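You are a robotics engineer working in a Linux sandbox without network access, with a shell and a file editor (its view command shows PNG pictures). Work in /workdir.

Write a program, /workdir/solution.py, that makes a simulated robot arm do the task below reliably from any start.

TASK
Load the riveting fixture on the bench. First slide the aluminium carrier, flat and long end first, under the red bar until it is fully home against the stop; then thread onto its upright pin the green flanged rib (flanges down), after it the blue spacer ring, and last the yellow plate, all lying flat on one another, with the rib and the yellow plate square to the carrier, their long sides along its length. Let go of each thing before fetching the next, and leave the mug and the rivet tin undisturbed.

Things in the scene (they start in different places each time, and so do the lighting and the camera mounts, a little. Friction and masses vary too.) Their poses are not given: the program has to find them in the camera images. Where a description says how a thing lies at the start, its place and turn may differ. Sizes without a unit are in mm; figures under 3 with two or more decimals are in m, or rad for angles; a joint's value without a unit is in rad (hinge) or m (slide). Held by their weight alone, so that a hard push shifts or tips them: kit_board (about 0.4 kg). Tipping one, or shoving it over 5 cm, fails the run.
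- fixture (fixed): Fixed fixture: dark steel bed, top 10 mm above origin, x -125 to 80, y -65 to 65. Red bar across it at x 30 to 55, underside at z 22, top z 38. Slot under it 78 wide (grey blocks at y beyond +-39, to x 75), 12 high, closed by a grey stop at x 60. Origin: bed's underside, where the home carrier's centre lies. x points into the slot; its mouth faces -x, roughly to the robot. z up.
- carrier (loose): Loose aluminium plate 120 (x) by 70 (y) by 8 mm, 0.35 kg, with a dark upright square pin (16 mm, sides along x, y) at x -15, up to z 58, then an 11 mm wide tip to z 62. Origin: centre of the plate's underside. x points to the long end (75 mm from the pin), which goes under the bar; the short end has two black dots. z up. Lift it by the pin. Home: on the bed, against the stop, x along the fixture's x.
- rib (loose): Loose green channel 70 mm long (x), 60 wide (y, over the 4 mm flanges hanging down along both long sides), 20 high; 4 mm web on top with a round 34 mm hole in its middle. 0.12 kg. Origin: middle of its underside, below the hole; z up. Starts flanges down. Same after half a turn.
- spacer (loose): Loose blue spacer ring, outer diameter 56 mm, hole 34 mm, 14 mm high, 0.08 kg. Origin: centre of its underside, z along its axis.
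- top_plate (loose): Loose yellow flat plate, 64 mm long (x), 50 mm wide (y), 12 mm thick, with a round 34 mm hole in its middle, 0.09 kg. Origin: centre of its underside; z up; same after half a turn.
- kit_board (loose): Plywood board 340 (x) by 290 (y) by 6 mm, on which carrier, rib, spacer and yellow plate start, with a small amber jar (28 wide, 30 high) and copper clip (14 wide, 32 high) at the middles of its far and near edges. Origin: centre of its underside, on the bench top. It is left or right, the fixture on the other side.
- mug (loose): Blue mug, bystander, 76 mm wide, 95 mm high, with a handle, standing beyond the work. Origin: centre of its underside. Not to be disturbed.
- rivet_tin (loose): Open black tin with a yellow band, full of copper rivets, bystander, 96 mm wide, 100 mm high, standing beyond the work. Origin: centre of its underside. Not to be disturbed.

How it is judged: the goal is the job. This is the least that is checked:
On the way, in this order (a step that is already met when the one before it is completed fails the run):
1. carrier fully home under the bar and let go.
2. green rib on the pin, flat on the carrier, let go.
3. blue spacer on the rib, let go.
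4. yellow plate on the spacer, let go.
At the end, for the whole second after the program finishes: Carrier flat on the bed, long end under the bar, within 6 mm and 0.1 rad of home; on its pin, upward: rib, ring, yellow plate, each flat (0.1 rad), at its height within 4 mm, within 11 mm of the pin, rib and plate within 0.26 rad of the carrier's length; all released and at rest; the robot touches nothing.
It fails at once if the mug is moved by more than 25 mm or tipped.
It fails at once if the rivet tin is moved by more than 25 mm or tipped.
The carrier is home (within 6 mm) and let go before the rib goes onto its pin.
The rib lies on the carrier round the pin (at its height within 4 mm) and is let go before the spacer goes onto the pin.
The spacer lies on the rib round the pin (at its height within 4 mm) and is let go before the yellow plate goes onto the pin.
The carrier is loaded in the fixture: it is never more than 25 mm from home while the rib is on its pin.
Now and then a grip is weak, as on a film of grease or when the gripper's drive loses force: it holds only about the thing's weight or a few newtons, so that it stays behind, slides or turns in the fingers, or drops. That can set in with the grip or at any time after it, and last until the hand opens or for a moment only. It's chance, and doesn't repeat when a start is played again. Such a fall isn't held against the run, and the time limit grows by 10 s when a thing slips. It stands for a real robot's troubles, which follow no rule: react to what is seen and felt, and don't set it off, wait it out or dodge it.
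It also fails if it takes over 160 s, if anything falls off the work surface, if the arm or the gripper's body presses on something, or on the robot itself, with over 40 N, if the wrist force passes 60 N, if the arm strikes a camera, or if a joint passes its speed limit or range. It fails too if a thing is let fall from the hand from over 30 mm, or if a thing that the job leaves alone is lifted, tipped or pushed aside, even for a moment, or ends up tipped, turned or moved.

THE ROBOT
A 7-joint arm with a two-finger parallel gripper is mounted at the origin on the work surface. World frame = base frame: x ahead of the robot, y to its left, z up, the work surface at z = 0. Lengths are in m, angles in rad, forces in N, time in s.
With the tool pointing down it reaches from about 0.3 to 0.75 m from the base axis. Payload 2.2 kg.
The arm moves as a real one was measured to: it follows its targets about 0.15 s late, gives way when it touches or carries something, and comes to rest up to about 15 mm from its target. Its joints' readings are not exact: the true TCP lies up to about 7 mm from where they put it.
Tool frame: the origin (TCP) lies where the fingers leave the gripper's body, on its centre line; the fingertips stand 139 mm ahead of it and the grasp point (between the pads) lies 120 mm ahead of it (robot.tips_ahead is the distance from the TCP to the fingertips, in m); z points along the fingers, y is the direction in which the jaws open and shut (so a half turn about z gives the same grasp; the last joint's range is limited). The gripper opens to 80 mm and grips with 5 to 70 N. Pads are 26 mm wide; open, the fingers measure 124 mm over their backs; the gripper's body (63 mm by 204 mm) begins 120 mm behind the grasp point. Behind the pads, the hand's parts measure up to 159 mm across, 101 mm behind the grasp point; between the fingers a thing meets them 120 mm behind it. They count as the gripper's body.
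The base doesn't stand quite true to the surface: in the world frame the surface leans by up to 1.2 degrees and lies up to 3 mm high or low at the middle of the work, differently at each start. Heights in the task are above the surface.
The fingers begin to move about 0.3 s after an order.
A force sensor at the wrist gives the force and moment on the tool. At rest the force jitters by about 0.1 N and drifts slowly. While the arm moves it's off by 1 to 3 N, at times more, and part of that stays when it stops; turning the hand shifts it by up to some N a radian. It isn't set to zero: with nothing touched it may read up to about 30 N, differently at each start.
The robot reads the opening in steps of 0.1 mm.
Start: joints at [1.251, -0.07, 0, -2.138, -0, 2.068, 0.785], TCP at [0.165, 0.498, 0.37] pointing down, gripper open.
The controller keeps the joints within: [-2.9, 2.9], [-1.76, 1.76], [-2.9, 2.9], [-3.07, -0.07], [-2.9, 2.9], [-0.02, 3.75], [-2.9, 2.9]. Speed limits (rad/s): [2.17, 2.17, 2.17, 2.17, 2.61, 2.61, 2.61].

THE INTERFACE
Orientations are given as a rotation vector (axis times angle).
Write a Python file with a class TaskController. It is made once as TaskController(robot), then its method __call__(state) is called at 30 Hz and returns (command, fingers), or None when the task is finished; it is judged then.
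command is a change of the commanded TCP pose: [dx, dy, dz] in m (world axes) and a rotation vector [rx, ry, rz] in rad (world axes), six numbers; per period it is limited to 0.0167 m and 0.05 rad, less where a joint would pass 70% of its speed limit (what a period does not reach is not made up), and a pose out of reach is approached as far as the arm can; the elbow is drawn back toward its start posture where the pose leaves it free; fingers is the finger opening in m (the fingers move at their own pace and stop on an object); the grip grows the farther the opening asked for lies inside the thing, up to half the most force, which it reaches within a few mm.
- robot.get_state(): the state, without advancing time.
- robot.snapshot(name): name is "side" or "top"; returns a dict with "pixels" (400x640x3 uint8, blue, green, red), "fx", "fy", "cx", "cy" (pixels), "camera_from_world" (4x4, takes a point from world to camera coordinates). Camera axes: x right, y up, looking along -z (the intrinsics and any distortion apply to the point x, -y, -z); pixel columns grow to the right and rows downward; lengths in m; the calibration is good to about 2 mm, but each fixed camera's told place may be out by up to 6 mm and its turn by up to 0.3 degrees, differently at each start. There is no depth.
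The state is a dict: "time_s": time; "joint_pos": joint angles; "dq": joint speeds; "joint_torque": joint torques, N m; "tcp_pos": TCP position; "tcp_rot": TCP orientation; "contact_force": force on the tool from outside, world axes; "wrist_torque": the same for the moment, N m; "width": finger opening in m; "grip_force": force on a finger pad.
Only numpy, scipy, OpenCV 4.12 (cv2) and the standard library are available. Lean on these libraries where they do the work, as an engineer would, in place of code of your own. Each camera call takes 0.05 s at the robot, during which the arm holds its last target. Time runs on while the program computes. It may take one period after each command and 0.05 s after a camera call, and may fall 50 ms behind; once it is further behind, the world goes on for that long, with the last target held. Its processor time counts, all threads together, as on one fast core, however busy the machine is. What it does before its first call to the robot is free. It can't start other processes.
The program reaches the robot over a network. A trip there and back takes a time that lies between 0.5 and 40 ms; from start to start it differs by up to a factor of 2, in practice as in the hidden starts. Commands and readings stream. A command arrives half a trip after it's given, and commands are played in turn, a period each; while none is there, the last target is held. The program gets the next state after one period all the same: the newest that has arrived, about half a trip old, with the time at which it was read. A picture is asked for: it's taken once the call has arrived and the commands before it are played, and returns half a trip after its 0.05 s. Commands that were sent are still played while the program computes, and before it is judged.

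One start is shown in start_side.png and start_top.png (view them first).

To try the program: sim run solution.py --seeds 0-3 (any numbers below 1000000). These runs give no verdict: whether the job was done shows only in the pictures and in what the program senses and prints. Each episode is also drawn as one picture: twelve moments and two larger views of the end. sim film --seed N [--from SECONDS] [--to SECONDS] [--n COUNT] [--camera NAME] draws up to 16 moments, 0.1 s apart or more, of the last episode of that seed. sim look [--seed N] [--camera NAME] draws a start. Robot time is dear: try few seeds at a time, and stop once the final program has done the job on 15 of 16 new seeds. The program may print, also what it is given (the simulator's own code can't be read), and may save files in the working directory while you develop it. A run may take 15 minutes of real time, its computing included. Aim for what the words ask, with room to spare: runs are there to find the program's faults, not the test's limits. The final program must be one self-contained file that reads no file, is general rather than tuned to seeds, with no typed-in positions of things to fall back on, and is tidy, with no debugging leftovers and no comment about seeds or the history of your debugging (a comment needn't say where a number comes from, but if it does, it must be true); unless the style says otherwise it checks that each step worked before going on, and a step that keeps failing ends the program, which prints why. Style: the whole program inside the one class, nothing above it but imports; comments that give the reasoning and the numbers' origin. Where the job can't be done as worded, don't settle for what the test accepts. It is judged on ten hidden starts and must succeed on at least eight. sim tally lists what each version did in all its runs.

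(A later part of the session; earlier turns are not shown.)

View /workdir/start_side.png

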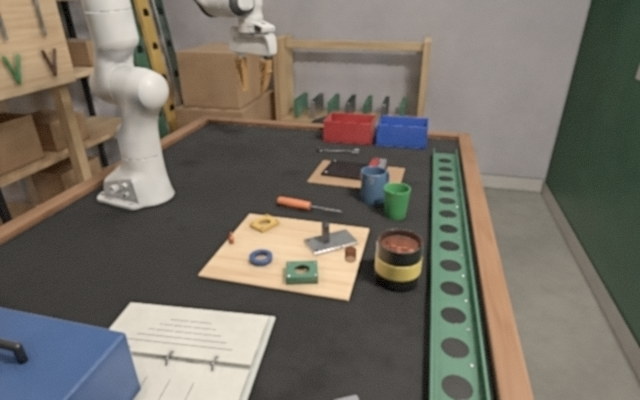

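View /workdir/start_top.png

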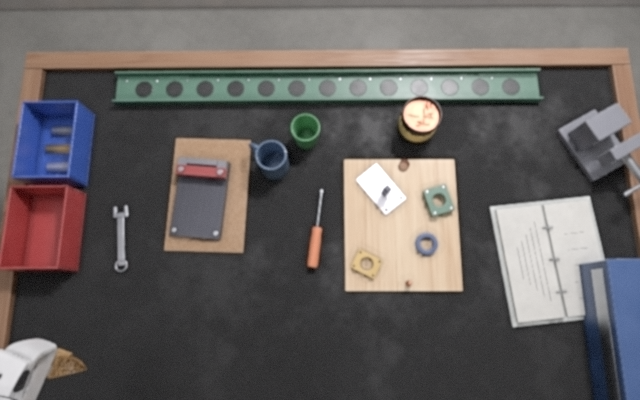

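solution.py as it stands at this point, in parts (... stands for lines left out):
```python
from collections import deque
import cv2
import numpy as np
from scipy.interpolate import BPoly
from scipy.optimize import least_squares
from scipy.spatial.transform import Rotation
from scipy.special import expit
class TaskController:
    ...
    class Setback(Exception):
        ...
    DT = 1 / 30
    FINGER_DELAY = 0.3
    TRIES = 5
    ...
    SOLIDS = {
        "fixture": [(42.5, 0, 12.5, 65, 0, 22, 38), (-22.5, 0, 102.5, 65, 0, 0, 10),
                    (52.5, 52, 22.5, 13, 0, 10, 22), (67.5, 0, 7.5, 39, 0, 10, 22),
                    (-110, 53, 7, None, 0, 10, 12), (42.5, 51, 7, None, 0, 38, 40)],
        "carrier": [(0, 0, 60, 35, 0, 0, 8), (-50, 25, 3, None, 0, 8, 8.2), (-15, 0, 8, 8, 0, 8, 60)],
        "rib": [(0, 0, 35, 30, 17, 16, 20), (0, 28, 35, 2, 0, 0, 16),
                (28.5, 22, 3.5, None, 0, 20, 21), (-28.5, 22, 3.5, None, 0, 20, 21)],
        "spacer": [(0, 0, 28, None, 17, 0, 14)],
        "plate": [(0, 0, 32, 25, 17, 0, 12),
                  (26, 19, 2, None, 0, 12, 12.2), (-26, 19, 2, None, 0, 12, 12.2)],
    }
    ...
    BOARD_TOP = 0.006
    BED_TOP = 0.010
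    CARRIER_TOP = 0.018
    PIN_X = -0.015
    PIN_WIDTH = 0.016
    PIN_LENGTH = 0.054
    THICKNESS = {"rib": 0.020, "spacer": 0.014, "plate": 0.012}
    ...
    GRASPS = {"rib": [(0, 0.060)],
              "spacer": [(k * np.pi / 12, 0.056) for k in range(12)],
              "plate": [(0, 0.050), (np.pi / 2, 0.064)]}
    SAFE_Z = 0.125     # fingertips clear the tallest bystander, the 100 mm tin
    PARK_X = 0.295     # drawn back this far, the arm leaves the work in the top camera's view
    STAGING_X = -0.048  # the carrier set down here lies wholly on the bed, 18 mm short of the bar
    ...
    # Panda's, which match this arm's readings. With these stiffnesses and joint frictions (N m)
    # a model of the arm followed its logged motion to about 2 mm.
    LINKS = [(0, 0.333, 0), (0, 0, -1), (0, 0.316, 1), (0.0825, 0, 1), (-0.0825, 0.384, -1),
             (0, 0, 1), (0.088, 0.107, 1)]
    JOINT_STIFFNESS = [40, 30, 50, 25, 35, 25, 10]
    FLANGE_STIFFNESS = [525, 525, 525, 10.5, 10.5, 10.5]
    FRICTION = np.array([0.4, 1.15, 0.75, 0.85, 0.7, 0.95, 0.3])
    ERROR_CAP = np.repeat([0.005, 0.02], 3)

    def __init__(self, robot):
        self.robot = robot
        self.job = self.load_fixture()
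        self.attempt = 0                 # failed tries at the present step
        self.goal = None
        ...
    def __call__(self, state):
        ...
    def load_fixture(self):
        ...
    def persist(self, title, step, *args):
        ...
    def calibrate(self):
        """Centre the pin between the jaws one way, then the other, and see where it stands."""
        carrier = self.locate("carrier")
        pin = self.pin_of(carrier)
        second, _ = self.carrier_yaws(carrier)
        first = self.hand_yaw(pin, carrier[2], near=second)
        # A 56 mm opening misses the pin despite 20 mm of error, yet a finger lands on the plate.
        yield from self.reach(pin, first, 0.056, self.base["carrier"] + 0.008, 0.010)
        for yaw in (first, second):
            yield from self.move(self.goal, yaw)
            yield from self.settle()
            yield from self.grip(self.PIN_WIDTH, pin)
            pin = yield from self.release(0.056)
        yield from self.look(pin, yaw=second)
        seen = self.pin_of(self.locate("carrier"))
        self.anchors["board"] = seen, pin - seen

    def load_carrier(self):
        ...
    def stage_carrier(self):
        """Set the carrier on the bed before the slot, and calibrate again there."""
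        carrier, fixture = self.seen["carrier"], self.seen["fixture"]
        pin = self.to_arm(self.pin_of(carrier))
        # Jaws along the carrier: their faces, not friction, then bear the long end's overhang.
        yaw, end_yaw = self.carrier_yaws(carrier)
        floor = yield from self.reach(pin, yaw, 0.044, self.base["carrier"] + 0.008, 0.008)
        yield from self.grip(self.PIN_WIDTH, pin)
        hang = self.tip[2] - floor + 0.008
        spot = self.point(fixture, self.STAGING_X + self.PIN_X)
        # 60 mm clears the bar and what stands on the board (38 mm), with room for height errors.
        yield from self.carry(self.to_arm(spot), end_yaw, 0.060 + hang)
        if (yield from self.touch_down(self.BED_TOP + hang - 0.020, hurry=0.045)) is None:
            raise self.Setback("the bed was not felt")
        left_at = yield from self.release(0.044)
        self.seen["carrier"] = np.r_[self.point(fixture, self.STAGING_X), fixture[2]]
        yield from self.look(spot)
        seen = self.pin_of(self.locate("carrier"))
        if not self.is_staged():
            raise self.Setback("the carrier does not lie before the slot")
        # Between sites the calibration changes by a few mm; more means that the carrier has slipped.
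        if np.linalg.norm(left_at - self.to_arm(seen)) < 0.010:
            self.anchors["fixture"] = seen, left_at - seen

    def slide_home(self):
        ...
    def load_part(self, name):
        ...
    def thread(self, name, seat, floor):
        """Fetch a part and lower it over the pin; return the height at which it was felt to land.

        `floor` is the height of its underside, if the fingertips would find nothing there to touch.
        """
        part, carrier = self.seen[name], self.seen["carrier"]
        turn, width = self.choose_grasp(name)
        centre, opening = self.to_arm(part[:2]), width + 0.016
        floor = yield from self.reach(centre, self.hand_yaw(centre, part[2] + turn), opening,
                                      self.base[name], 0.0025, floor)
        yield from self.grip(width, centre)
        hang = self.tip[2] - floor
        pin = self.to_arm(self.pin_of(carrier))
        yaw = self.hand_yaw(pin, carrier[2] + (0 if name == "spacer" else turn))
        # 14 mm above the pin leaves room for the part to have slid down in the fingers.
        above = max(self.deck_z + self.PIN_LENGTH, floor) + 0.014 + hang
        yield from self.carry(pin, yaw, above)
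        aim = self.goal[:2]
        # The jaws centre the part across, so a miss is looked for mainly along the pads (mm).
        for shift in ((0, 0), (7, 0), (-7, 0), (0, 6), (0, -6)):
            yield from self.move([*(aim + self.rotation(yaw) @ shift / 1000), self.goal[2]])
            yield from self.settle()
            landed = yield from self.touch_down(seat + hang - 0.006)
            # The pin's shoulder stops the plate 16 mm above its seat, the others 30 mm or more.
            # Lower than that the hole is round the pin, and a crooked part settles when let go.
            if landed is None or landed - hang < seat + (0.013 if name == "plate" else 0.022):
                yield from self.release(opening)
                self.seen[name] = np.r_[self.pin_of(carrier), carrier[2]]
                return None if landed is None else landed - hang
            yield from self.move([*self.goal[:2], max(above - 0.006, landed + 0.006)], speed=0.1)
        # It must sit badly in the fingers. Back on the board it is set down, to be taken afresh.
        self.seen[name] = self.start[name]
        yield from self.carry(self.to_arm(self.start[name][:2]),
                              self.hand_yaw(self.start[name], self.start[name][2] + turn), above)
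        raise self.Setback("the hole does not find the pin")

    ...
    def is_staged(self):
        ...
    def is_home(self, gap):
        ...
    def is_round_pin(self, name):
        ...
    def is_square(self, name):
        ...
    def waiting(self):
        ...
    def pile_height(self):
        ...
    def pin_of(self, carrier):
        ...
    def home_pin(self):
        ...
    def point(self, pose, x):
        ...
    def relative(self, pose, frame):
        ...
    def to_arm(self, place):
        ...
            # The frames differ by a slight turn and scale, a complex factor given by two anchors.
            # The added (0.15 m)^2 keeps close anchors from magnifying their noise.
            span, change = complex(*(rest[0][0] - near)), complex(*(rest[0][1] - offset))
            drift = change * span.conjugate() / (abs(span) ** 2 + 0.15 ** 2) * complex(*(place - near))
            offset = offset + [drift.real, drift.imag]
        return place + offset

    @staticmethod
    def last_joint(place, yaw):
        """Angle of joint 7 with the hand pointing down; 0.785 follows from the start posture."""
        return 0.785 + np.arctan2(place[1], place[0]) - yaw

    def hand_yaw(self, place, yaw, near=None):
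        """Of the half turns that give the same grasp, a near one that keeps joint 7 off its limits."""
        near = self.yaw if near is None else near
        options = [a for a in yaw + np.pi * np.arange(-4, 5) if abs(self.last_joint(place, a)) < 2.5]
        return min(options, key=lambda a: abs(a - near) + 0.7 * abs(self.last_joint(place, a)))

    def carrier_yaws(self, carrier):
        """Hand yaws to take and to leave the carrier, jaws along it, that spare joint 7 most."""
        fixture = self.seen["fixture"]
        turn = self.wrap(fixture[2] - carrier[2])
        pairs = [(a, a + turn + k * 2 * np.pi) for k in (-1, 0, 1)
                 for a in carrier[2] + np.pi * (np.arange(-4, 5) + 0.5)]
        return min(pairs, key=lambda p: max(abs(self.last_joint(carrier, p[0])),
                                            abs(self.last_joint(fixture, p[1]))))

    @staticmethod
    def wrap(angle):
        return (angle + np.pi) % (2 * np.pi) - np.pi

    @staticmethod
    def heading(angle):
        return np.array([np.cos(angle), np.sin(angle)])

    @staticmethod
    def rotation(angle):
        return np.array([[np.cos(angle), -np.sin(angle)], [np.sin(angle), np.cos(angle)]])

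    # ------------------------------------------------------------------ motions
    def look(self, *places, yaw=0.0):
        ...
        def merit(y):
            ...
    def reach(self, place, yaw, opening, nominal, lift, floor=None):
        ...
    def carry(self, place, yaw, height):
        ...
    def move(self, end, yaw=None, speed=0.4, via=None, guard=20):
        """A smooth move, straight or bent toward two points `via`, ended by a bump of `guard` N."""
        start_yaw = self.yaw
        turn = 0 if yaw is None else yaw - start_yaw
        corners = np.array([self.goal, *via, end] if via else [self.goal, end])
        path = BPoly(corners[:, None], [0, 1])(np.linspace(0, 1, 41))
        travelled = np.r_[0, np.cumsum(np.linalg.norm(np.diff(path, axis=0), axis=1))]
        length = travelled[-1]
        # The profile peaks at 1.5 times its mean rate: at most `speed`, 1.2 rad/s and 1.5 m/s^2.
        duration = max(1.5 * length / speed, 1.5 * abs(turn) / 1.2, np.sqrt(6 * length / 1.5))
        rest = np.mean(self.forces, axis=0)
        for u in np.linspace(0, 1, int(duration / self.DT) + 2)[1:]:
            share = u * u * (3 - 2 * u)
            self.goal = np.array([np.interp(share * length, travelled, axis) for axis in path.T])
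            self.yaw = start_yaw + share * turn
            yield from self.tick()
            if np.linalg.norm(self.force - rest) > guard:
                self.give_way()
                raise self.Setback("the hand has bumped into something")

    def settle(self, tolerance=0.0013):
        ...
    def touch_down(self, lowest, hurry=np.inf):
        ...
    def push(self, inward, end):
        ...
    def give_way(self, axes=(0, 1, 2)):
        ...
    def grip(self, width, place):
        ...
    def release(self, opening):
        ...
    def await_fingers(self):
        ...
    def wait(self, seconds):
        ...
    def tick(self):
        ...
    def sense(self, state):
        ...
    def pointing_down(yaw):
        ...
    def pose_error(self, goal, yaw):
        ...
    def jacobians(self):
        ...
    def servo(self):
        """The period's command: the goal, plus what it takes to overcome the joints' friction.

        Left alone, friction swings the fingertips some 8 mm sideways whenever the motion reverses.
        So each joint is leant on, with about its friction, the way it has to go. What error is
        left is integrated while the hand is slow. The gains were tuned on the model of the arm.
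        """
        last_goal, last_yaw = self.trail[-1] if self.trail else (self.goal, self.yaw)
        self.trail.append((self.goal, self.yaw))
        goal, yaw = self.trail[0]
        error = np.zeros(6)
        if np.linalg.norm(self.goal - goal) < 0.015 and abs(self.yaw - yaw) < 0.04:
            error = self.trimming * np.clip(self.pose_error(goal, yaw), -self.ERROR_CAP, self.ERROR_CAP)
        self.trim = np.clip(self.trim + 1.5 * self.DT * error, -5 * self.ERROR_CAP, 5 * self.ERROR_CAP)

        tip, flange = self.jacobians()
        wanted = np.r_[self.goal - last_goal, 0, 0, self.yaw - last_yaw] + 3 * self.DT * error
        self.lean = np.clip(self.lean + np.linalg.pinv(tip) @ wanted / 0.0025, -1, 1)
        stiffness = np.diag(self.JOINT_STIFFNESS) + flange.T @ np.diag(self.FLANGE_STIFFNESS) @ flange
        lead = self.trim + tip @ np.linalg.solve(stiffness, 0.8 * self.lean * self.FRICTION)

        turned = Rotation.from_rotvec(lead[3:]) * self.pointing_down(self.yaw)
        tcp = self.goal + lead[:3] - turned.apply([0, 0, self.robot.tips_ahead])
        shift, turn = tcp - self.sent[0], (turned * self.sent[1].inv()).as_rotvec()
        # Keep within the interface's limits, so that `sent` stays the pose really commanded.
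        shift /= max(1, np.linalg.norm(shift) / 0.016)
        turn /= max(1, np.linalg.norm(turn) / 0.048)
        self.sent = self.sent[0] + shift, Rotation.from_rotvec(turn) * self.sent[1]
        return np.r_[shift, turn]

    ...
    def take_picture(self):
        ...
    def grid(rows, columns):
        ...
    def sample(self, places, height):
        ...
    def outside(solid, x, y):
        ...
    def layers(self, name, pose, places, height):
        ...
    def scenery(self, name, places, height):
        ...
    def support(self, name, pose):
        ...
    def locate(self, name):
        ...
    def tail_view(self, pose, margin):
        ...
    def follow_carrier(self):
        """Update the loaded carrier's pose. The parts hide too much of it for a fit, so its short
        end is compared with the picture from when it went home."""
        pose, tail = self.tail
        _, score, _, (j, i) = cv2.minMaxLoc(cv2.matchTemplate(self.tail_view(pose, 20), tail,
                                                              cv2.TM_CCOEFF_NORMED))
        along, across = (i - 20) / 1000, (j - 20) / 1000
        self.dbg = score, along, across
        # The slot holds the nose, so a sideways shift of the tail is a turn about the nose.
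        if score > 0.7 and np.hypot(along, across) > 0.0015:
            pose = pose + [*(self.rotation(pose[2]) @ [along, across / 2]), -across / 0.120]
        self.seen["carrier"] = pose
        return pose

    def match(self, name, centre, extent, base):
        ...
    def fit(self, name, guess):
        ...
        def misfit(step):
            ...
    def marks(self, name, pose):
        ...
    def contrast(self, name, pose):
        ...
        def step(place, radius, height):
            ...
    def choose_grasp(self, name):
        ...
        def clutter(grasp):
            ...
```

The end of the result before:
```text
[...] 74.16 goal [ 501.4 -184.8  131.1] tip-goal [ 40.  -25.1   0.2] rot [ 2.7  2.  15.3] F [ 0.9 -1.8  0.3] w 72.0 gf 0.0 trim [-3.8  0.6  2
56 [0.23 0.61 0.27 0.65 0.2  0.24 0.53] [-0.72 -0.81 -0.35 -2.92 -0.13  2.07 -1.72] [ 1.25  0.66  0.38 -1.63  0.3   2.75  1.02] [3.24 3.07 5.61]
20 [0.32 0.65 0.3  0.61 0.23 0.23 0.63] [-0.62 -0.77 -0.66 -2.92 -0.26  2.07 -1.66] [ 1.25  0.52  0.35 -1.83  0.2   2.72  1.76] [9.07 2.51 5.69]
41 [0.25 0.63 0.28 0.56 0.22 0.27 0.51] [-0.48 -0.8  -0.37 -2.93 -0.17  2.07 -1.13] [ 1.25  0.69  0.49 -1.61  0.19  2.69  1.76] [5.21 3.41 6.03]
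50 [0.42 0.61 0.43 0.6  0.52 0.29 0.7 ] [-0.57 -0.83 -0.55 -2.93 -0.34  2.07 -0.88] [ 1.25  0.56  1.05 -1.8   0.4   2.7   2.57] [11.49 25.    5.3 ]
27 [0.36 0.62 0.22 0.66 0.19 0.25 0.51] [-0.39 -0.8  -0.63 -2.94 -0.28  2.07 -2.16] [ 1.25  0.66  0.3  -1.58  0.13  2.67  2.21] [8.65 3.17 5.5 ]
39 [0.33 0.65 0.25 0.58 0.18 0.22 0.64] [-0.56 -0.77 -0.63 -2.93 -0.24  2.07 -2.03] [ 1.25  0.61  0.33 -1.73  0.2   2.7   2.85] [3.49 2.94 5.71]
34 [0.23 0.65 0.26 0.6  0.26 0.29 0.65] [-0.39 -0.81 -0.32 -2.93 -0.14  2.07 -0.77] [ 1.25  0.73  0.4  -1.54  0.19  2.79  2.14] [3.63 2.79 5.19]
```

```bash
cd /workdir; python3 - <<'E'
s=open('solution.py').read()
def rep(a,b):
    global s
    assert s.count(a)==1,(a,s.count(a)); s=s.replace(a,b)
def span(a,b,new):
    global s
    i=s.index(a); j=s.index(b,i); s=s[:i]+new+s[j:]
span("    def carrier_yaws","    @staticmethod\n    def wrap",'''    def carrier_yaws(self, carrier):
        """Hand yaws at which to take the carrier and to leave it.

        Jaws along the carrier are preferred, since their faces and not friction then bear the long
        end's overhang; jaws across it serve when joint 7 would otherwise come near its limit.
        """
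        fixture = self.seen["fixture"]

        def cost(quarters, yaw, end_yaw):
            strain = max(abs(self.last_joint(carrier, yaw)), abs(self.last_joint(fixture, end_yaw)))
            return strain > 2.5, quarters % 2 == 0, strain

        options = [(q, carrier[2] + q * np.pi / 2, fixture[2] + q * np.pi / 2 + k * 2 * np.pi)
                   for q in range(-8, 9) for k in range(-2, 3)]
        return min(options, key=lambda option: cost(*option))[1:]

''')
rep("        # Jaws along the carrier: their faces, not friction, then bear the long end's overhang.\n","")
rep("first = self.hand_yaw(pin, carrier[2], near=second)","first = self.hand_yaw(pin, second + np.pi / 2, near=second)")
rep('''        floor = yield from self.reach(centre, self.hand_yaw(centre, part[2] + turn), opening,
                                      self.base[name], 0.0025, floor)''','''        # The fingertips stay 4 mm above the part's underside, so as not to drag on what lies below.
        floor = yield from self.reach(centre, self.hand_yaw(centre, part[2] + turn), opening,
                                      self.base[name], 0.004, floor)''')
span("        # Keep within the interface's limits","        self.sent = self.sent[0]",'''        # The interface drops whatever exceeds its limits (0.0167 m, 0.05 rad, 70% of a joint's
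        # speed). Keeping below them means that `sent` stays the pose really commanded.
        joint_share = np.abs(to_joints @ np.r_[shift, turn]) / (self.JOINT_SPEEDS * self.DT)
        excess = max(1, np.linalg.norm(shift) / 0.016, np.linalg.norm(turn) / 0.048, joint_share.max() / 0.6)
        shift, turn = shift / excess, turn / excess
''')
rep("        tip, flange = self.jacobians()\n","        tip, flange = self.jacobians()\n        to_joints = np.linalg.pinv(tip)\n")
rep("np.linalg.pinv(tip) @ wanted","to_joints @ wanted")
rep("    ERROR_CAP =","    JOINT_SPEEDS = np.array([2.17] * 4 + [2.61] * 3)   # the task's limits, rad/s\n    ERROR_CAP =")
rep("        duration = max(1.5 * length / speed, 1.5 * abs(turn) / 1.2,","        spin = max(abs(turn), abs(self.last_joint(end, turn) - self.last_joint(self.goal, 0)))\n        duration = max(1.5 * length / speed, 1.5 * spin / 1.2,")
rep("        self.dbg = score, along, across\n","")
open('solution.py','w').write(s)
E
cat solution.py; python3 - <<'E'
import numpy as np,sys
sys.path.insert(0,'/workdir')
from solution import TaskController as T
c=T(None); rng=np.random.default_rng(0); W=[]
for _ in range(3000):
    sd=rng.choice([-1,1]); c.seen['fixture']=f=np.array([rng.uniform(.33,.64),sd*rng.uniform(.1,.35),rng.uniform(-.45,.45)]); p=np.array([rng.uniform(.33,.68),-sd*rng.uniform(0,.45),rng.uniform(-3,5)])
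    a,b=c.carrier_yaws(p); W.append([max(abs(c.last_joint(p,a)),abs(c.last_joint(f,b))),abs(np.cos(a-p[2])),abs(a-b)])
print(np.max(W,0),np.mean(W,0))
E
```

```text
from collections import deque

import cv2
import numpy as np
from scipy.interpolate import BPoly
from scipy.optimize import least_squares
from scipy.spatial.transform import Rotation
from scipy.special import expit


class TaskController:
    """Loads the riveting fixture: the carrier under the bar, then rib, spacer and plate on its pin.

    The top camera gives places and turns, touch gives heights. Camera and arm may disagree by
    some 15 mm while a hole clears the pin by under 6 mm, so the pin serves as a calibration mark:
    closed jaws put it at a known place of the arm, and the camera then sees where that is.

    A pose is (x, y, yaw) as the camera sees it; hand positions are those of the point between the
    fingertips as the arm reads it. The job is a generator that yields once per control period.
    """

    class Setback(Exception):
        """A try has failed; the text says how."""

    DT = 1 / 30
    FINGER_DELAY = 0.3
    TRIES = 5

    # Upright solids, in mm and mirrored in y: centre x, y, half length, half width (None: a disc),
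    # hole radius, bottom, top. The first of each thing is its main, coloured body. Sizes are the
    # task's; bolts, dots and rivets (the discs off the axis) were measured in top pictures.
    SOLIDS = {
        "fixture": [(42.5, 0, 12.5, 65, 0, 22, 38), (-22.5, 0, 102.5, 65, 0, 0, 10),
                    (52.5, 52, 22.5, 13, 0, 10, 22), (67.5, 0, 7.5, 39, 0, 10, 22),
                    (-110, 53, 7, None, 0, 10, 12), (42.5, 51, 7, None, 0, 38, 40)],
        "carrier": [(0, 0, 60, 35, 0, 0, 8), (-50, 25, 3, None, 0, 8, 8.2), (-15, 0, 8, 8, 0, 8, 60)],
        "rib": [(0, 0, 35, 30, 17, 16, 20), (0, 28, 35, 2, 0, 0, 16),
                (28.5, 22, 3.5, None, 0, 20, 21), (-28.5, 22, 3.5, None, 0, 20, 21)],
        "spacer": [(0, 0, 28, None, 17, 0, 14)],
        "plate": [(0, 0, 32, 25, 17, 0, 12),
                  (26, 19, 2, None, 0, 12, 12.2), (-26, 19, 2, None, 0, 12, 12.2)],
    }

    # From the task, in m.
    BOARD_TOP = 0.006
    BED_TOP = 0.010
    CARRIER_TOP = 0.018
    PIN_X = -0.015
    PIN_WIDTH = 0.016
    PIN_LENGTH = 0.054
    THICKNESS = {"rib": 0.020, "spacer": 0.014, "plate": 0.012}

    # Grasps as (turn of the hand against the part, width between the jaws). The rib is only held
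    # by its flanges: a finger at its end would meet the bar.
    GRASPS = {"rib": [(0, 0.060)],
              "spacer": [(k * np.pi / 12, 0.056) for k in range(12)],
              "plate": [(0, 0.050), (np.pi / 2, 0.064)]}

    SAFE_Z = 0.125     # fingertips clear the tallest bystander, the 100 mm tin
    PARK_X = 0.295     # drawn back this far, the arm leaves the work in the top camera's view
    STAGING_X = -0.048  # the carrier set down here lies wholly on the bed, 18 mm short of the bar

    # The arm's links (modified Denavit-Hartenberg a, d, quarter turns of twist) are a Franka
    # Panda's, which match this arm's readings. With these stiffnesses and joint frictions (N m)
    # a model of the arm followed its logged motion to about 2 mm.
    LINKS = [(0, 0.333, 0), (0, 0, -1), (0, 0.316, 1), (0.0825, 0, 1), (-0.0825, 0.384, -1),
             (0, 0, 1), (0.088, 0.107, 1)]
    JOINT_STIFFNESS = [40, 30, 50, 25, 35, 25, 10]
    FLANGE_STIFFNESS = [525, 525, 525, 10.5, 10.5, 10.5]
    FRICTION = np.array([0.4, 1.15, 0.75, 0.85, 0.7, 0.95, 0.3])
    JOINT_SPEEDS = np.array([2.17] * 4 + [2.61] * 3)   # the task's limits, rad/s
    ERROR_CAP = np.repeat([0.005, 0.02], 3)

    def __init__(self, robot):
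        self.robot = robot
        self.job = self.load_fixture()
        self.attempt = 0                 # failed tries at the present step
        self.goal = None
        self.fingers = 0.08
        self.held = None                 # opening at which a thing is gripped
        self.in_hand = 0.0               # its offset along the pads, which the jaws do not centre
        self.trim = np.zeros(6)          # learnt correction of the commanded pose
        self.trimming = np.ones(6)       # the axes on which it is being learnt
        self.lean = np.zeros(7)          # share of its friction that each joint is pushed with
        self.trail = deque(maxlen=6)     # recent goals: the arm was measured to lag five periods
        self.forces = deque(maxlen=6)
        self.seen = {}                   # thing -> pose
        self.start = {}                  # thing -> pose in the first picture
        self.base = {}                   # thing -> nominal height of its underside
        self.anchors = {}                # site -> (place, arm reading minus camera reading there)
        self.stack = []                  # parts that lie on the pin
        self.tail = None                 # the carrier's pose and a view of its end when it went home
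        self.deck_z = None               # top of the carrier in the fixture, as the arm reads it

    def __call__(self, state):
        self.sense(state)
        try:
            next(self.job)
        except StopIteration:
            return None
        except self.Setback as why:
            print(f"Stopped: {why}")
            return None
        return self.servo(), self.fingers

    # ------------------------------------------------------------------ the job

    def load_fixture(self):
        self.take_picture()
        self.start = {name: self.locate(name) for name in self.SOLIDS}
        yield from self.persist("calibrating on the pin", self.calibrate)
        yield from self.persist("loading the carrier", self.load_carrier)
        for name in self.THICKNESS:
            yield from self.persist(f"threading the {name}", self.load_part, name)
        self.follow_carrier()
        if not self.is_home(0.0045):
            raise self.Setback("the loaded carrier is no longer home")
        print("The fixture is loaded.")

    def persist(self, title, step, *args):
        """Repeat a step until it works. Each try starts with an empty hand and a fresh picture."""
        for attempt in range(self.TRIES):
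            self.attempt = attempt
            try:
                return (yield from step(*args))
            except self.Setback as why:
                print(f"{self.time:.1f} s, {title}: {why}")
            place, self.held = self.tip[:2], None
            yield from self.wait(0.3)
            if self.grip_force > 0.5 and self.width > self.fingers + 0.002:
                yield from self.touch_down(-0.010)   # what is still held must not be let fall
            yield from self.release(self.width + 0.020)
            yield from self.look(place, self.home_pin())
        raise self.Setback(f"{title} failed {self.TRIES} times")

    def calibrate(self):
        """Centre the pin between the jaws one way, then the other, and see where it stands."""
        carrier = self.locate("carrier")
        pin = self.pin_of(carrier)
        second, _ = self.carrier_yaws(carrier)
        first = self.hand_yaw(pin, second + np.pi / 2, near=second)
        # A 56 mm opening misses the pin despite 20 mm of error, yet a finger lands on the plate.
        yield from self.reach(pin, first, 0.056, self.base["carrier"] + 0.008, 0.010)
        for yaw in (first, second):
            yield from self.move(self.goal, yaw)
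            yield from self.settle()
            yield from self.grip(self.PIN_WIDTH, pin)
            pin = yield from self.release(0.056)
        yield from self.look(pin, yaw=second)
        seen = self.pin_of(self.locate("carrier"))
        self.anchors["board"] = seen, pin - seen

    def load_carrier(self):
        self.locate("carrier")
        if not self.is_staged():
            yield from self.stage_carrier()
        yield from self.slide_home()
        self.tail = self.seen["carrier"], self.tail_view(self.seen["carrier"], 0)

    def stage_carrier(self):
        """Set the carrier on the bed before the slot, and calibrate again there."""
        carrier, fixture = self.seen["carrier"], self.seen["fixture"]
        pin = self.to_arm(self.pin_of(carrier))
        yaw, end_yaw = self.carrier_yaws(carrier)
        floor = yield from self.reach(pin, yaw, 0.044, self.base["carrier"] + 0.008, 0.008)
        yield from self.grip(self.PIN_WIDTH, pin)
        hang = self.tip[2] - floor + 0.008
        spot = self.point(fixture, self.STAGING_X + self.PIN_X)
        # 60 mm clears the bar and what stands on the board (38 mm), with room for height errors.
        yield from self.carry(self.to_arm(spot), end_yaw, 0.060 + hang)
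        if (yield from self.touch_down(self.BED_TOP + hang - 0.020, hurry=0.045)) is None:
            raise self.Setback("the bed was not felt")
        left_at = yield from self.release(0.044)
        self.seen["carrier"] = np.r_[self.point(fixture, self.STAGING_X), fixture[2]]
        yield from self.look(spot)
        seen = self.pin_of(self.locate("carrier"))
        if not self.is_staged():
            raise self.Setback("the carrier does not lie before the slot")
        # Between sites the calibration changes by a few mm; more means that the carrier has slipped.
        if np.linalg.norm(left_at - self.to_arm(seen)) < 0.010:
            self.anchors["fixture"] = seen, left_at - seen

    def slide_home(self):
        """Take the pin afresh, with the carrier lying flat, and push it along the bed to the stop."""
        carrier, fixture = self.seen["carrier"], self.seen["fixture"]
        pin = self.to_arm(self.pin_of(carrier))
        yaw = self.hand_yaw(pin, carrier[2])
        pile = self.pile_height()
        floor = yield from self.reach(pin, yaw, 0.040, self.CARRIER_TOP + pile, 0.006)
        self.deck_z = floor - pile
        yield from self.grip(self.PIN_WIDTH, pin)
        yaw += self.wrap(fixture[2] - carrier[2])
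        inward = self.heading(fixture[2])
        home = self.to_arm(self.home_pin())
        end = home - self.in_hand * self.heading(yaw)
        # A nose that has caught at the slot's mouth, 30 mm from home, is first drawn clear of it.
        short = inward @ (end - self.tip[:2])
        in_line = end - inward * (max(short, 0.038) if short > 0.025 else short)
        # Aiming 3 mm low keeps the carrier on the bed, so that its nose passes under the bar.
        self.trimming[:] = 1, 1, 0, 1, 1, 1
        yield from self.move([*in_line, self.goal[2] - 0.003], yaw, speed=0.03)
        yield from self.settle()
        yield from self.push(inward, end)
        left_at = yield from self.release(0.036)
        self.seen["carrier"] = fixture + [*(left_at - home), 0]
        yield from self.look(self.home_pin(), *self.waiting())
        seen = self.pin_of(self.follow_carrier() if self.tail else self.locate("carrier"))
        # The jaws have fixed the pin across the slot, whether or not it slid along the pads.
        across = self.heading(fixture[2] + np.pi / 2)
        error = np.clip(across @ (left_at - self.to_arm(seen)), -0.006, 0.006)
        self.anchors["fixture"] = seen, self.to_arm(seen) + error * across - seen
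        if not self.is_home(0.003):
            raise self.Setback("the carrier is not home")

    def load_part(self, name):
        self.locate(name)
        self.follow_carrier()
        if not self.is_home(0.0045):
            yield from self.slide_home()
            self.locate(name)
        seat = self.deck_z + self.pile_height()
        floor = None
        if self.is_round_pin(name):
            # After a slip it may be there already: feel its top, with the fingers astride the pin.
            part, thickness = self.seen[name], self.THICKNESS[name]
            top = yield from self.reach(self.to_arm(part[:2]), self.hand_yaw(part, part[2]), 0.040,
                                        self.base[name] + thickness, 0.004)
            yield from self.look(self.home_pin(), *self.waiting())
            self.locate(name)
            floor = top - thickness if self.is_round_pin(name) else None
        if floor is None or abs(floor - seat) > 0.003 or not self.is_square(name):
            floor = yield from self.thread(name, seat, floor)
            yield from self.look(self.home_pin(), *self.waiting())
            self.locate(name)
            if not (self.is_round_pin(name) and self.is_square(name)):
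                raise self.Setback("it does not lie square on the pin")
            if floor is None or abs(floor - seat) > 0.003:
                raise self.Setback("it has shifted in the fingers, so its height must be checked")
        if name == "rib" and self.attempt > 0 and self.contrast(name, self.seen[name]) < 6:
            raise self.Setback("its rivets do not show, so a fall has left it upside down")
        self.stack.append(name)

    def thread(self, name, seat, floor):
        """Fetch a part and lower it over the pin; return the height at which it was felt to land.

        `floor` is the height of its underside, if the fingertips would find nothing there to touch.
        """
        part, carrier = self.seen[name], self.seen["carrier"]
        turn, width = self.choose_grasp(name)
        centre, opening = self.to_arm(part[:2]), width + 0.016
        # The fingertips stay 4 mm above the part's underside, so as not to drag on what lies below.
        floor = yield from self.reach(centre, self.hand_yaw(centre, part[2] + turn), opening,
                                      self.base[name], 0.004, floor)
        yield from self.grip(width, centre)
        hang = self.tip[2] - floor
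        pin = self.to_arm(self.pin_of(carrier))
        yaw = self.hand_yaw(pin, carrier[2] + (0 if name == "spacer" else turn))
        # 14 mm above the pin leaves room for the part to have slid down in the fingers.
        above = max(self.deck_z + self.PIN_LENGTH, floor) + 0.014 + hang
        yield from self.carry(pin, yaw, above)
        aim = self.goal[:2]
        # The jaws centre the part across, so a miss is looked for mainly along the pads (mm).
        for shift in ((0, 0), (7, 0), (-7, 0), (0, 6), (0, -6)):
            yield from self.move([*(aim + self.rotation(yaw) @ shift / 1000), self.goal[2]])
            yield from self.settle()
            landed = yield from self.touch_down(seat + hang - 0.006)
            # The pin's shoulder stops the plate 16 mm above its seat, the others 30 mm or more.
            # Lower than that the hole is round the pin, and a crooked part settles when let go.
            if landed is None or landed - hang < seat + (0.013 if name == "plate" else 0.022):
                yield from self.release(opening)
                self.seen[name] = np.r_[self.pin_of(carrier), carrier[2]]
                return None if landed is None else landed - hang
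            yield from self.move([*self.goal[:2], max(above - 0.006, landed + 0.006)], speed=0.1)
        # It must sit badly in the fingers. Back on the board it is set down, to be taken afresh.
        self.seen[name] = self.start[name]
        yield from self.carry(self.to_arm(self.start[name][:2]),
                              self.hand_yaw(self.start[name], self.start[name][2] + turn), above)
        raise self.Setback("the hole does not find the pin")
< truncated lines 279-574 >
...ngertips some 8 mm sideways whenever the motion reverses.
        So each joint is leant on, with about its friction, the way it has to go. What error is
        left is integrated while the hand is slow. The gains were tuned on the model of the arm.
        """
        last_goal, last_yaw = self.trail[-1] if self.trail else (self.goal, self.yaw)
        self.trail.append((self.goal, self.yaw))
        goal, yaw = self.trail[0]
        error = np.zeros(6)
        if np.linalg.norm(self.goal - goal) < 0.015 and abs(self.yaw - yaw) < 0.04:
            error = self.trimming * np.clip(self.pose_error(goal, yaw), -self.ERROR_CAP, self.ERROR_CAP)
        self.trim = np.clip(self.trim + 1.5 * self.DT * error, -5 * self.ERROR_CAP, 5 * self.ERROR_CAP)

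        tip, flange = self.jacobians()
        to_joints = np.linalg.pinv(tip)
        wanted = np.r_[self.goal - last_goal, 0, 0, self.yaw - last_yaw] + 3 * self.DT * error
        self.lean = np.clip(self.lean + to_joints @ wanted / 0.0025, -1, 1)
        stiffness = np.diag(self.JOINT_STIFFNESS) + flange.T @ np.diag(self.FLANGE_STIFFNESS) @ flange
        lead = self.trim + tip @ np.linalg.solve(stiffness, 0.8 * self.lean * self.FRICTION)

        turned = Rotation.from_rotvec(lead[3:]) * self.pointing_down(self.yaw)
        tcp = self.goal + lead[:3] - turned.apply([0, 0, self.robot.tips_ahead])
        shift, turn = tcp - self.sent[0], (turned * self.sent[1].inv()).as_rotvec()
        # The interface drops whatever exceeds its limits (0.0167 m, 0.05 rad, 70% of a joint's
        # speed). Keeping below them means that `sent` stays the pose really commanded.
        joint_share = np.abs(to_joints @ np.r_[shift, turn]) / (self.JOINT_SPEEDS * self.DT)
        excess = max(1, np.linalg.norm(shift) / 0.016, np.linalg.norm(turn) / 0.048, joint_share.max() / 0.6)
        shift, turn = shift / excess, turn / excess
        self.sent = self.sent[0] + shift, Rotation.from_rotvec(turn) * self.sent[1]
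        return np.r_[shift, turn]

    # ------------------------------------------------------------------ vision

    def take_picture(self):
        self.shot = self.robot.snapshot("top")
        self.image = self.shot["pixels"].astype(np.float32)
        self.eye = np.linalg.inv(self.shot["camera_from_world"])[:3, 3]

    @staticmethod
    def grid(rows, columns):
        """Integer (x, y) offsets from -rows to rows and -columns to columns."""
        return np.moveaxis(np.mgrid[-rows:rows + 1, -columns:columns + 1], 0, -1)

    def sample(self, places, height):
        """The picture's colours at a grid of places on a level plane."""
        shot = self.shot
        points = np.dstack([places, np.full(places.shape[:2], height), np.ones(places.shape[:2])])
        x, y, z = np.moveaxis(points @ shot["camera_from_world"][:3].T, -1, 0)
        pixels = np.dstack([shot["cx"] - shot["fx"] * x / z, shot["cy"] + shot["fy"] * y / z])
        return cv2.remap(self.image, pixels.astype(np.float32), None, cv2.INTER_LINEAR)

    @staticmethod
    def outside(solid, x, y):
        """Signed distance (mm) from a solid's outline, negative within it."""
        x, y = x - solid[0], np.abs(y) - solid[1]
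        radius = np.hypot(x, y)
        edge = radius - solid[2] if solid[3] is None else np.maximum(abs(x) - solid[2], abs(y) - solid[3])
        return np.maximum(edge, solid[4] - radius) if solid[4] else edge

    def layers(self, name, pose, places, height):
        """How the camera sees a thing from places on a level plane: for the wall and the top of
        each solid, the solid's height and every place's signed distance (mm) from the outline."""
        turn, base = self.rotation(pose[2]), self.base[name]
        lean = (self.eye[:2] - places) / (self.eye[2] - height) @ turn
        foot = 1000 * ((places - pose[:2]) @ turn + (base - height) * lean)
        for solid in self.SOLIDS[name]:
            bottom, top = solid[5:]
            # Slices at most 8 mm apart stand in for the wall; flat marks have none.
            slices = [self.outside(solid, foot[..., 0] + z * lean[..., 0], foot[..., 1] + z * lean[..., 1])
                      for z in np.linspace(top, bottom, int((top - bottom + 13) / 8))]
            if len(slices) > 1:
                yield base + top / 1000, np.min(slices, axis=0)
            yield base + top / 1000, slices[0]

    def scenery(self, name, places, height):
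        """The layers of the other known things that show at any of the places."""
        return [layer for other, pose in self.seen.items() if other != name
                for layer in self.layers(other, pose, places, height) if layer[1].min() < 0]

    def support(self, name, pose):
        """Nominal height of what a thing lies on; it matters for parallax and for the approach."""
        if name == "fixture":
            return 0.0
        x, y, _ = self.relative(pose, self.seen["fixture"])
        if not (-0.125 < x < 0.080 and abs(y) < 0.065):
            return self.BOARD_TOP
        if name == "carrier" or abs(x) > 0.06 or abs(y) > 0.035:
            return self.BED_TOP
        return self.CARRIER_TOP + (self.pile_height() if np.hypot(x - self.PIN_X, y) < 0.03 else 0)

    def locate(self, name):
        """Find a thing in the picture: near where it is expected, or else anywhere in reach.

        True matches were seen to score 0.6 or more. Other grey things can score as much, so the
        carrier must also show its dots or pin, which stood out by over 30 grey levels.
        """
        searches = [(np.array([0.52, 0.0]), (0.22, 0.48), self.BOARD_TOP, 0.5)]
        if name in self.seen:
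            searches.insert(0, (self.seen[name][:2], (0.03, 0.03), self.support(name, self.seen[name]), 0.6))
        for centre, extent, base, least in searches:
            score, pose = self.match(name, centre, extent, base)
            if score < least:
                continue
            self.base[name] = self.support(name, pose)
            # The outline leaves the carrier's ends in doubt, and nearly so the other parts' sides.
            other = {"carrier": np.pi, "rib": np.pi / 2, "plate": np.pi / 2}.get(name)
            fits = [self.fit(name, pose)]
            if other:
                fits.append(self.fit(name, pose + [0, 0, other]))
                fits.sort(key=lambda fit: fit[0] / (5 + max(self.contrast(name, fit[1]), 0)))
            pose = fits[0][1]
            if name != "carrier" or self.contrast(name, pose) > 8:
                self.seen[name] = pose
                return pose
        raise self.Setback(f"the {name} is not to be seen")

    def tail_view(self, pose, margin):
        """A 1 mm grid of brightness round the carrier's short end, which no part covers."""
        places = (self.grid(7 + margin, 45 + margin) + [-63, 0]) / 1000
        return self.sample(pose[:2] + places @ self.rotation(pose[2]).T, self.CARRIER_TOP).mean(axis=2)

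    def follow_carrier(self):
        """Update the loaded carrier's pose. The parts hide too much of it for a fit, so its short
        end is compared with the picture from when it went home."""
        pose, tail = self.tail
        _, score, _, (j, i) = cv2.minMaxLoc(cv2.matchTemplate(self.tail_view(pose, 20), tail,
                                                              cv2.TM_CCOEFF_NORMED))
        along, across = (i - 20) / 1000, (j - 20) / 1000
        # The slot holds the nose, so a sideways shift of the tail is a turn about the nose.
        if score > 0.7 and np.hypot(along, across) > 0.0015:
            pose = pose + [*(self.rotation(pose[2]) @ [along, across / 2]), -across / 0.120]
        self.seen["carrier"] = pose
        return pose

    def match(self, name, centre, extent, base):
        """Best normalised correlation of a thing's outline with a map of its colour, and the pose."""
        solid, cell = self.SOLIDS[name][0], 3.0
        height = base + solid[6] / 1000
        reach = int((np.hypot(solid[2], solid[3] or 0) + 12) / cell)
        places = centre + self.grid(*(int(1000 * e / cell) + reach for e in extent)) * cell / 1000
        colours = self.sample(places, height)
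        b, g, r = cv2.split(colours)
        light = (b + g + r) / 3 + 20
        # Each map is cut off at a level that flattens the various grounds but, as pictures under
        # many lightings showed, keeps the thing's own colour when warm light washes it out.
        tint = {"fixture": np.maximum((r - g - 1.5 * abs(g - b)) / light, 0.07) / 4,
                "carrier": np.maximum(light - 3 * np.ptp(colours, axis=2), 0) / 500,
                "rib": np.maximum((g - np.maximum(r, b)) / light, -0.08),
                "spacer": np.maximum((b - np.maximum(r, g)) / light, -0.12),
                "plate": np.maximum((np.minimum(r, g) - b) / light, 0.10)}[name]
        visible = np.ones_like(tint)
        if name == "carrier":   # the one thing that others cover: the bar its nose, the parts its middle
            for top, distance in self.scenery(name, places, height):
                if top > height:
                    visible[distance < 3] = 0
        best = 0, None
        # The bar alone does not tell the fixture's ends apart, but its mouth faces the robot.
        for yaw in np.arange(-8, 8) * np.pi / 16 if solid[3] else [0.0]:
            x, y = np.moveaxis(self.grid(reach, reach) * cell @ self.rotation(yaw), -1, 0)
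            distance = self.outside(solid, x + solid[0], y)
            mask = (distance < 12).astype(np.float32)
            shape = mask * expit(-distance / 1.5).astype(np.float32)
            n, t, tt, s, ss, ts = (cv2.matchTemplate(visible * a, k, cv2.TM_CCORR) for a, k in (
                (1, mask), (tint, mask), (tint ** 2, mask), (1, shape), (1, shape ** 2), (tint, shape)))
            n += 1
            # The added variances keep faint noise, or a mere sliver of outline, from being a match.
            spread = (tt - t * t / n + 0.012 ** 2 * n) * (ss - s * s / n + 0.005 * mask.sum())
            scores = (ts - t * s / n) / np.sqrt(spread)
            if solid[4]:   # a hole shows other ground, whereas a cup or mug is coloured inside too
                scores[tint[reach:-reach, reach:-reach] * s > ts] = 0
            _, score, _, (j, i) = cv2.minMaxLoc(scores)
            if score > best[0]:
                best = score, np.r_[places[i + reach, j + reach] - solid[0] / 1000 * self.heading(yaw), yaw]
        return best

    def fit(self, name, guess):
        """Refine a pose to a fraction of a pixel (2.6 mm); return the misfit and the pose.

        The thing and its known neighbours are drawn as blurred layers. Their colours are solved
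        for linearly at each pose, which makes the fit independent of the lighting.
        """
        height = self.base[name] + 0.010
        places = guess[:2] + 0.0025 * self.grid(62, 62)
        outline = np.min([distance for _, distance in self.layers(name, guess, places, height)], axis=0)
        near = outline < 9
        colours = cv2.cvtColor(self.sample(places, height), cv2.COLOR_BGR2YCrCb)[near] - [0, 0.5, 0.5]
        places, outline = places[near], outline[near]
        # Shadows would pull the outline by some mm. So colour is taken relative to the ground's
        # hue, which a shadow keeps, and brightness counts mainly round the marks.
        brightness = colours[:, :1]
        hue = colours[:, 1:] - brightness * np.median((colours[:, 1:] / (brightness + 1))[outline > 5], axis=0)
        trust = np.full(len(places), 0.15)
        for mark, radius, z in self.marks(name, guess):
            mark = self.eye[:2] + (mark - self.eye[:2]) * (self.eye[2] - height) / (self.eye[2] - z)
            trust[(np.linalg.norm(places - mark, axis=1) < radius + 0.006) & (outline < -1)] = 1
        scenery = self.scenery(name, places, height)
        ground = np.vstack([np.ones(len(places)), 10 * (places - guess[:2]).T])
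        unit = np.array([0.001, 0.001, 0.02])

        def misfit(step):
            drawn = scenery + list(self.layers(name, guess + step * unit, places, height))
            distances = np.array([distance for _, distance in sorted(drawn, key=lambda layer: layer[0])])
            residuals = []
            # Brightness is sharper in the pictures than hue.
            for blur, weight, values in ((1.4, trust, trust[:, None] * brightness), (2.0, 1, hue)):
                cover = expit(-distances / blur)
                cover[:-1] *= np.cumprod(1 - cover[:0:-1], axis=0)[::-1]
                basis = weight * np.vstack([ground, cover])
                paint = np.linalg.solve(basis @ basis.T + 1e-4 * np.eye(len(basis)), basis @ values)
                residuals.append((values - basis.T @ paint).ravel())
            return np.concatenate(residuals)

        result = least_squares(misfit, np.zeros(3), loss="soft_l1", f_scale=4, xtol=1e-2, ftol=1e-3,
                               max_nfev=15)
        return result.cost / len(places), guess + result.x * unit

    def marks(self, name, pose):
        """Place, radius and height of each of a thing's bolts, dots or rivets."""
        return [(pose[:2] + self.rotation(pose[2]) @ [x, side * y] / 1000, radius / 1000,
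                 self.base[name] + top / 1000)
                for x, y, radius, width, _, _, top in self.SOLIDS[name] if width is None and y
                for side in (-1, 1)]

    def contrast(self, name, pose):
        """By how many grey levels the marks stand out: the rib's are pale, the others' dark."""
        def step(place, radius, height):
            ring = place + radius * self.heading(np.arange(8) * np.pi / 4).T
            grey = self.sample(np.vstack([place, ring])[None], height)[0].mean(axis=1)
            return np.median(grey[1:]) - grey[0]

        dark = np.mean([step(place, 0.005, height) for place, _, height in self.marks(name, pose)])
        if name == "carrier":   # glare can burn out its dots, but leaves the pin dark
            dark += 0.3 * np.mean([step(self.pin_of(pose), 0.022, self.base[name] + z) for z in (0.035, 0.05)])
        return -dark if name == "rib" else dark

    def choose_grasp(self, name):
        """The grasp whose fingers come down on the plainest ground, away from other things."""
        pose = self.seen[name]

        def clutter(grasp):
            turn, width = grasp
            # Each finger's footprint (26 mm by up to 22 mm), from the open jaw outward.
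            x, y = np.mgrid[-0.018:0.019:0.003, 0.008:0.033:0.003]
            prints = [pose[:2] + np.dstack([x, side * (width / 2 + y)]) @ self.rotation(pose[2] + turn).T
                      for side in (-1, 1)]
            colours = np.concatenate([self.sample(p, self.base[name]) for p in prints])
            # The wider grasp leaves less room in the jaws, so it has to be clearly better.
            return colours.std(axis=(0, 1)).max() + 1000 * width

        return min(self.GRASPS[name], key=clutter)
[2.49848867 1.         4.55277143] [1.461941   0.05966667 1.83749897]
```

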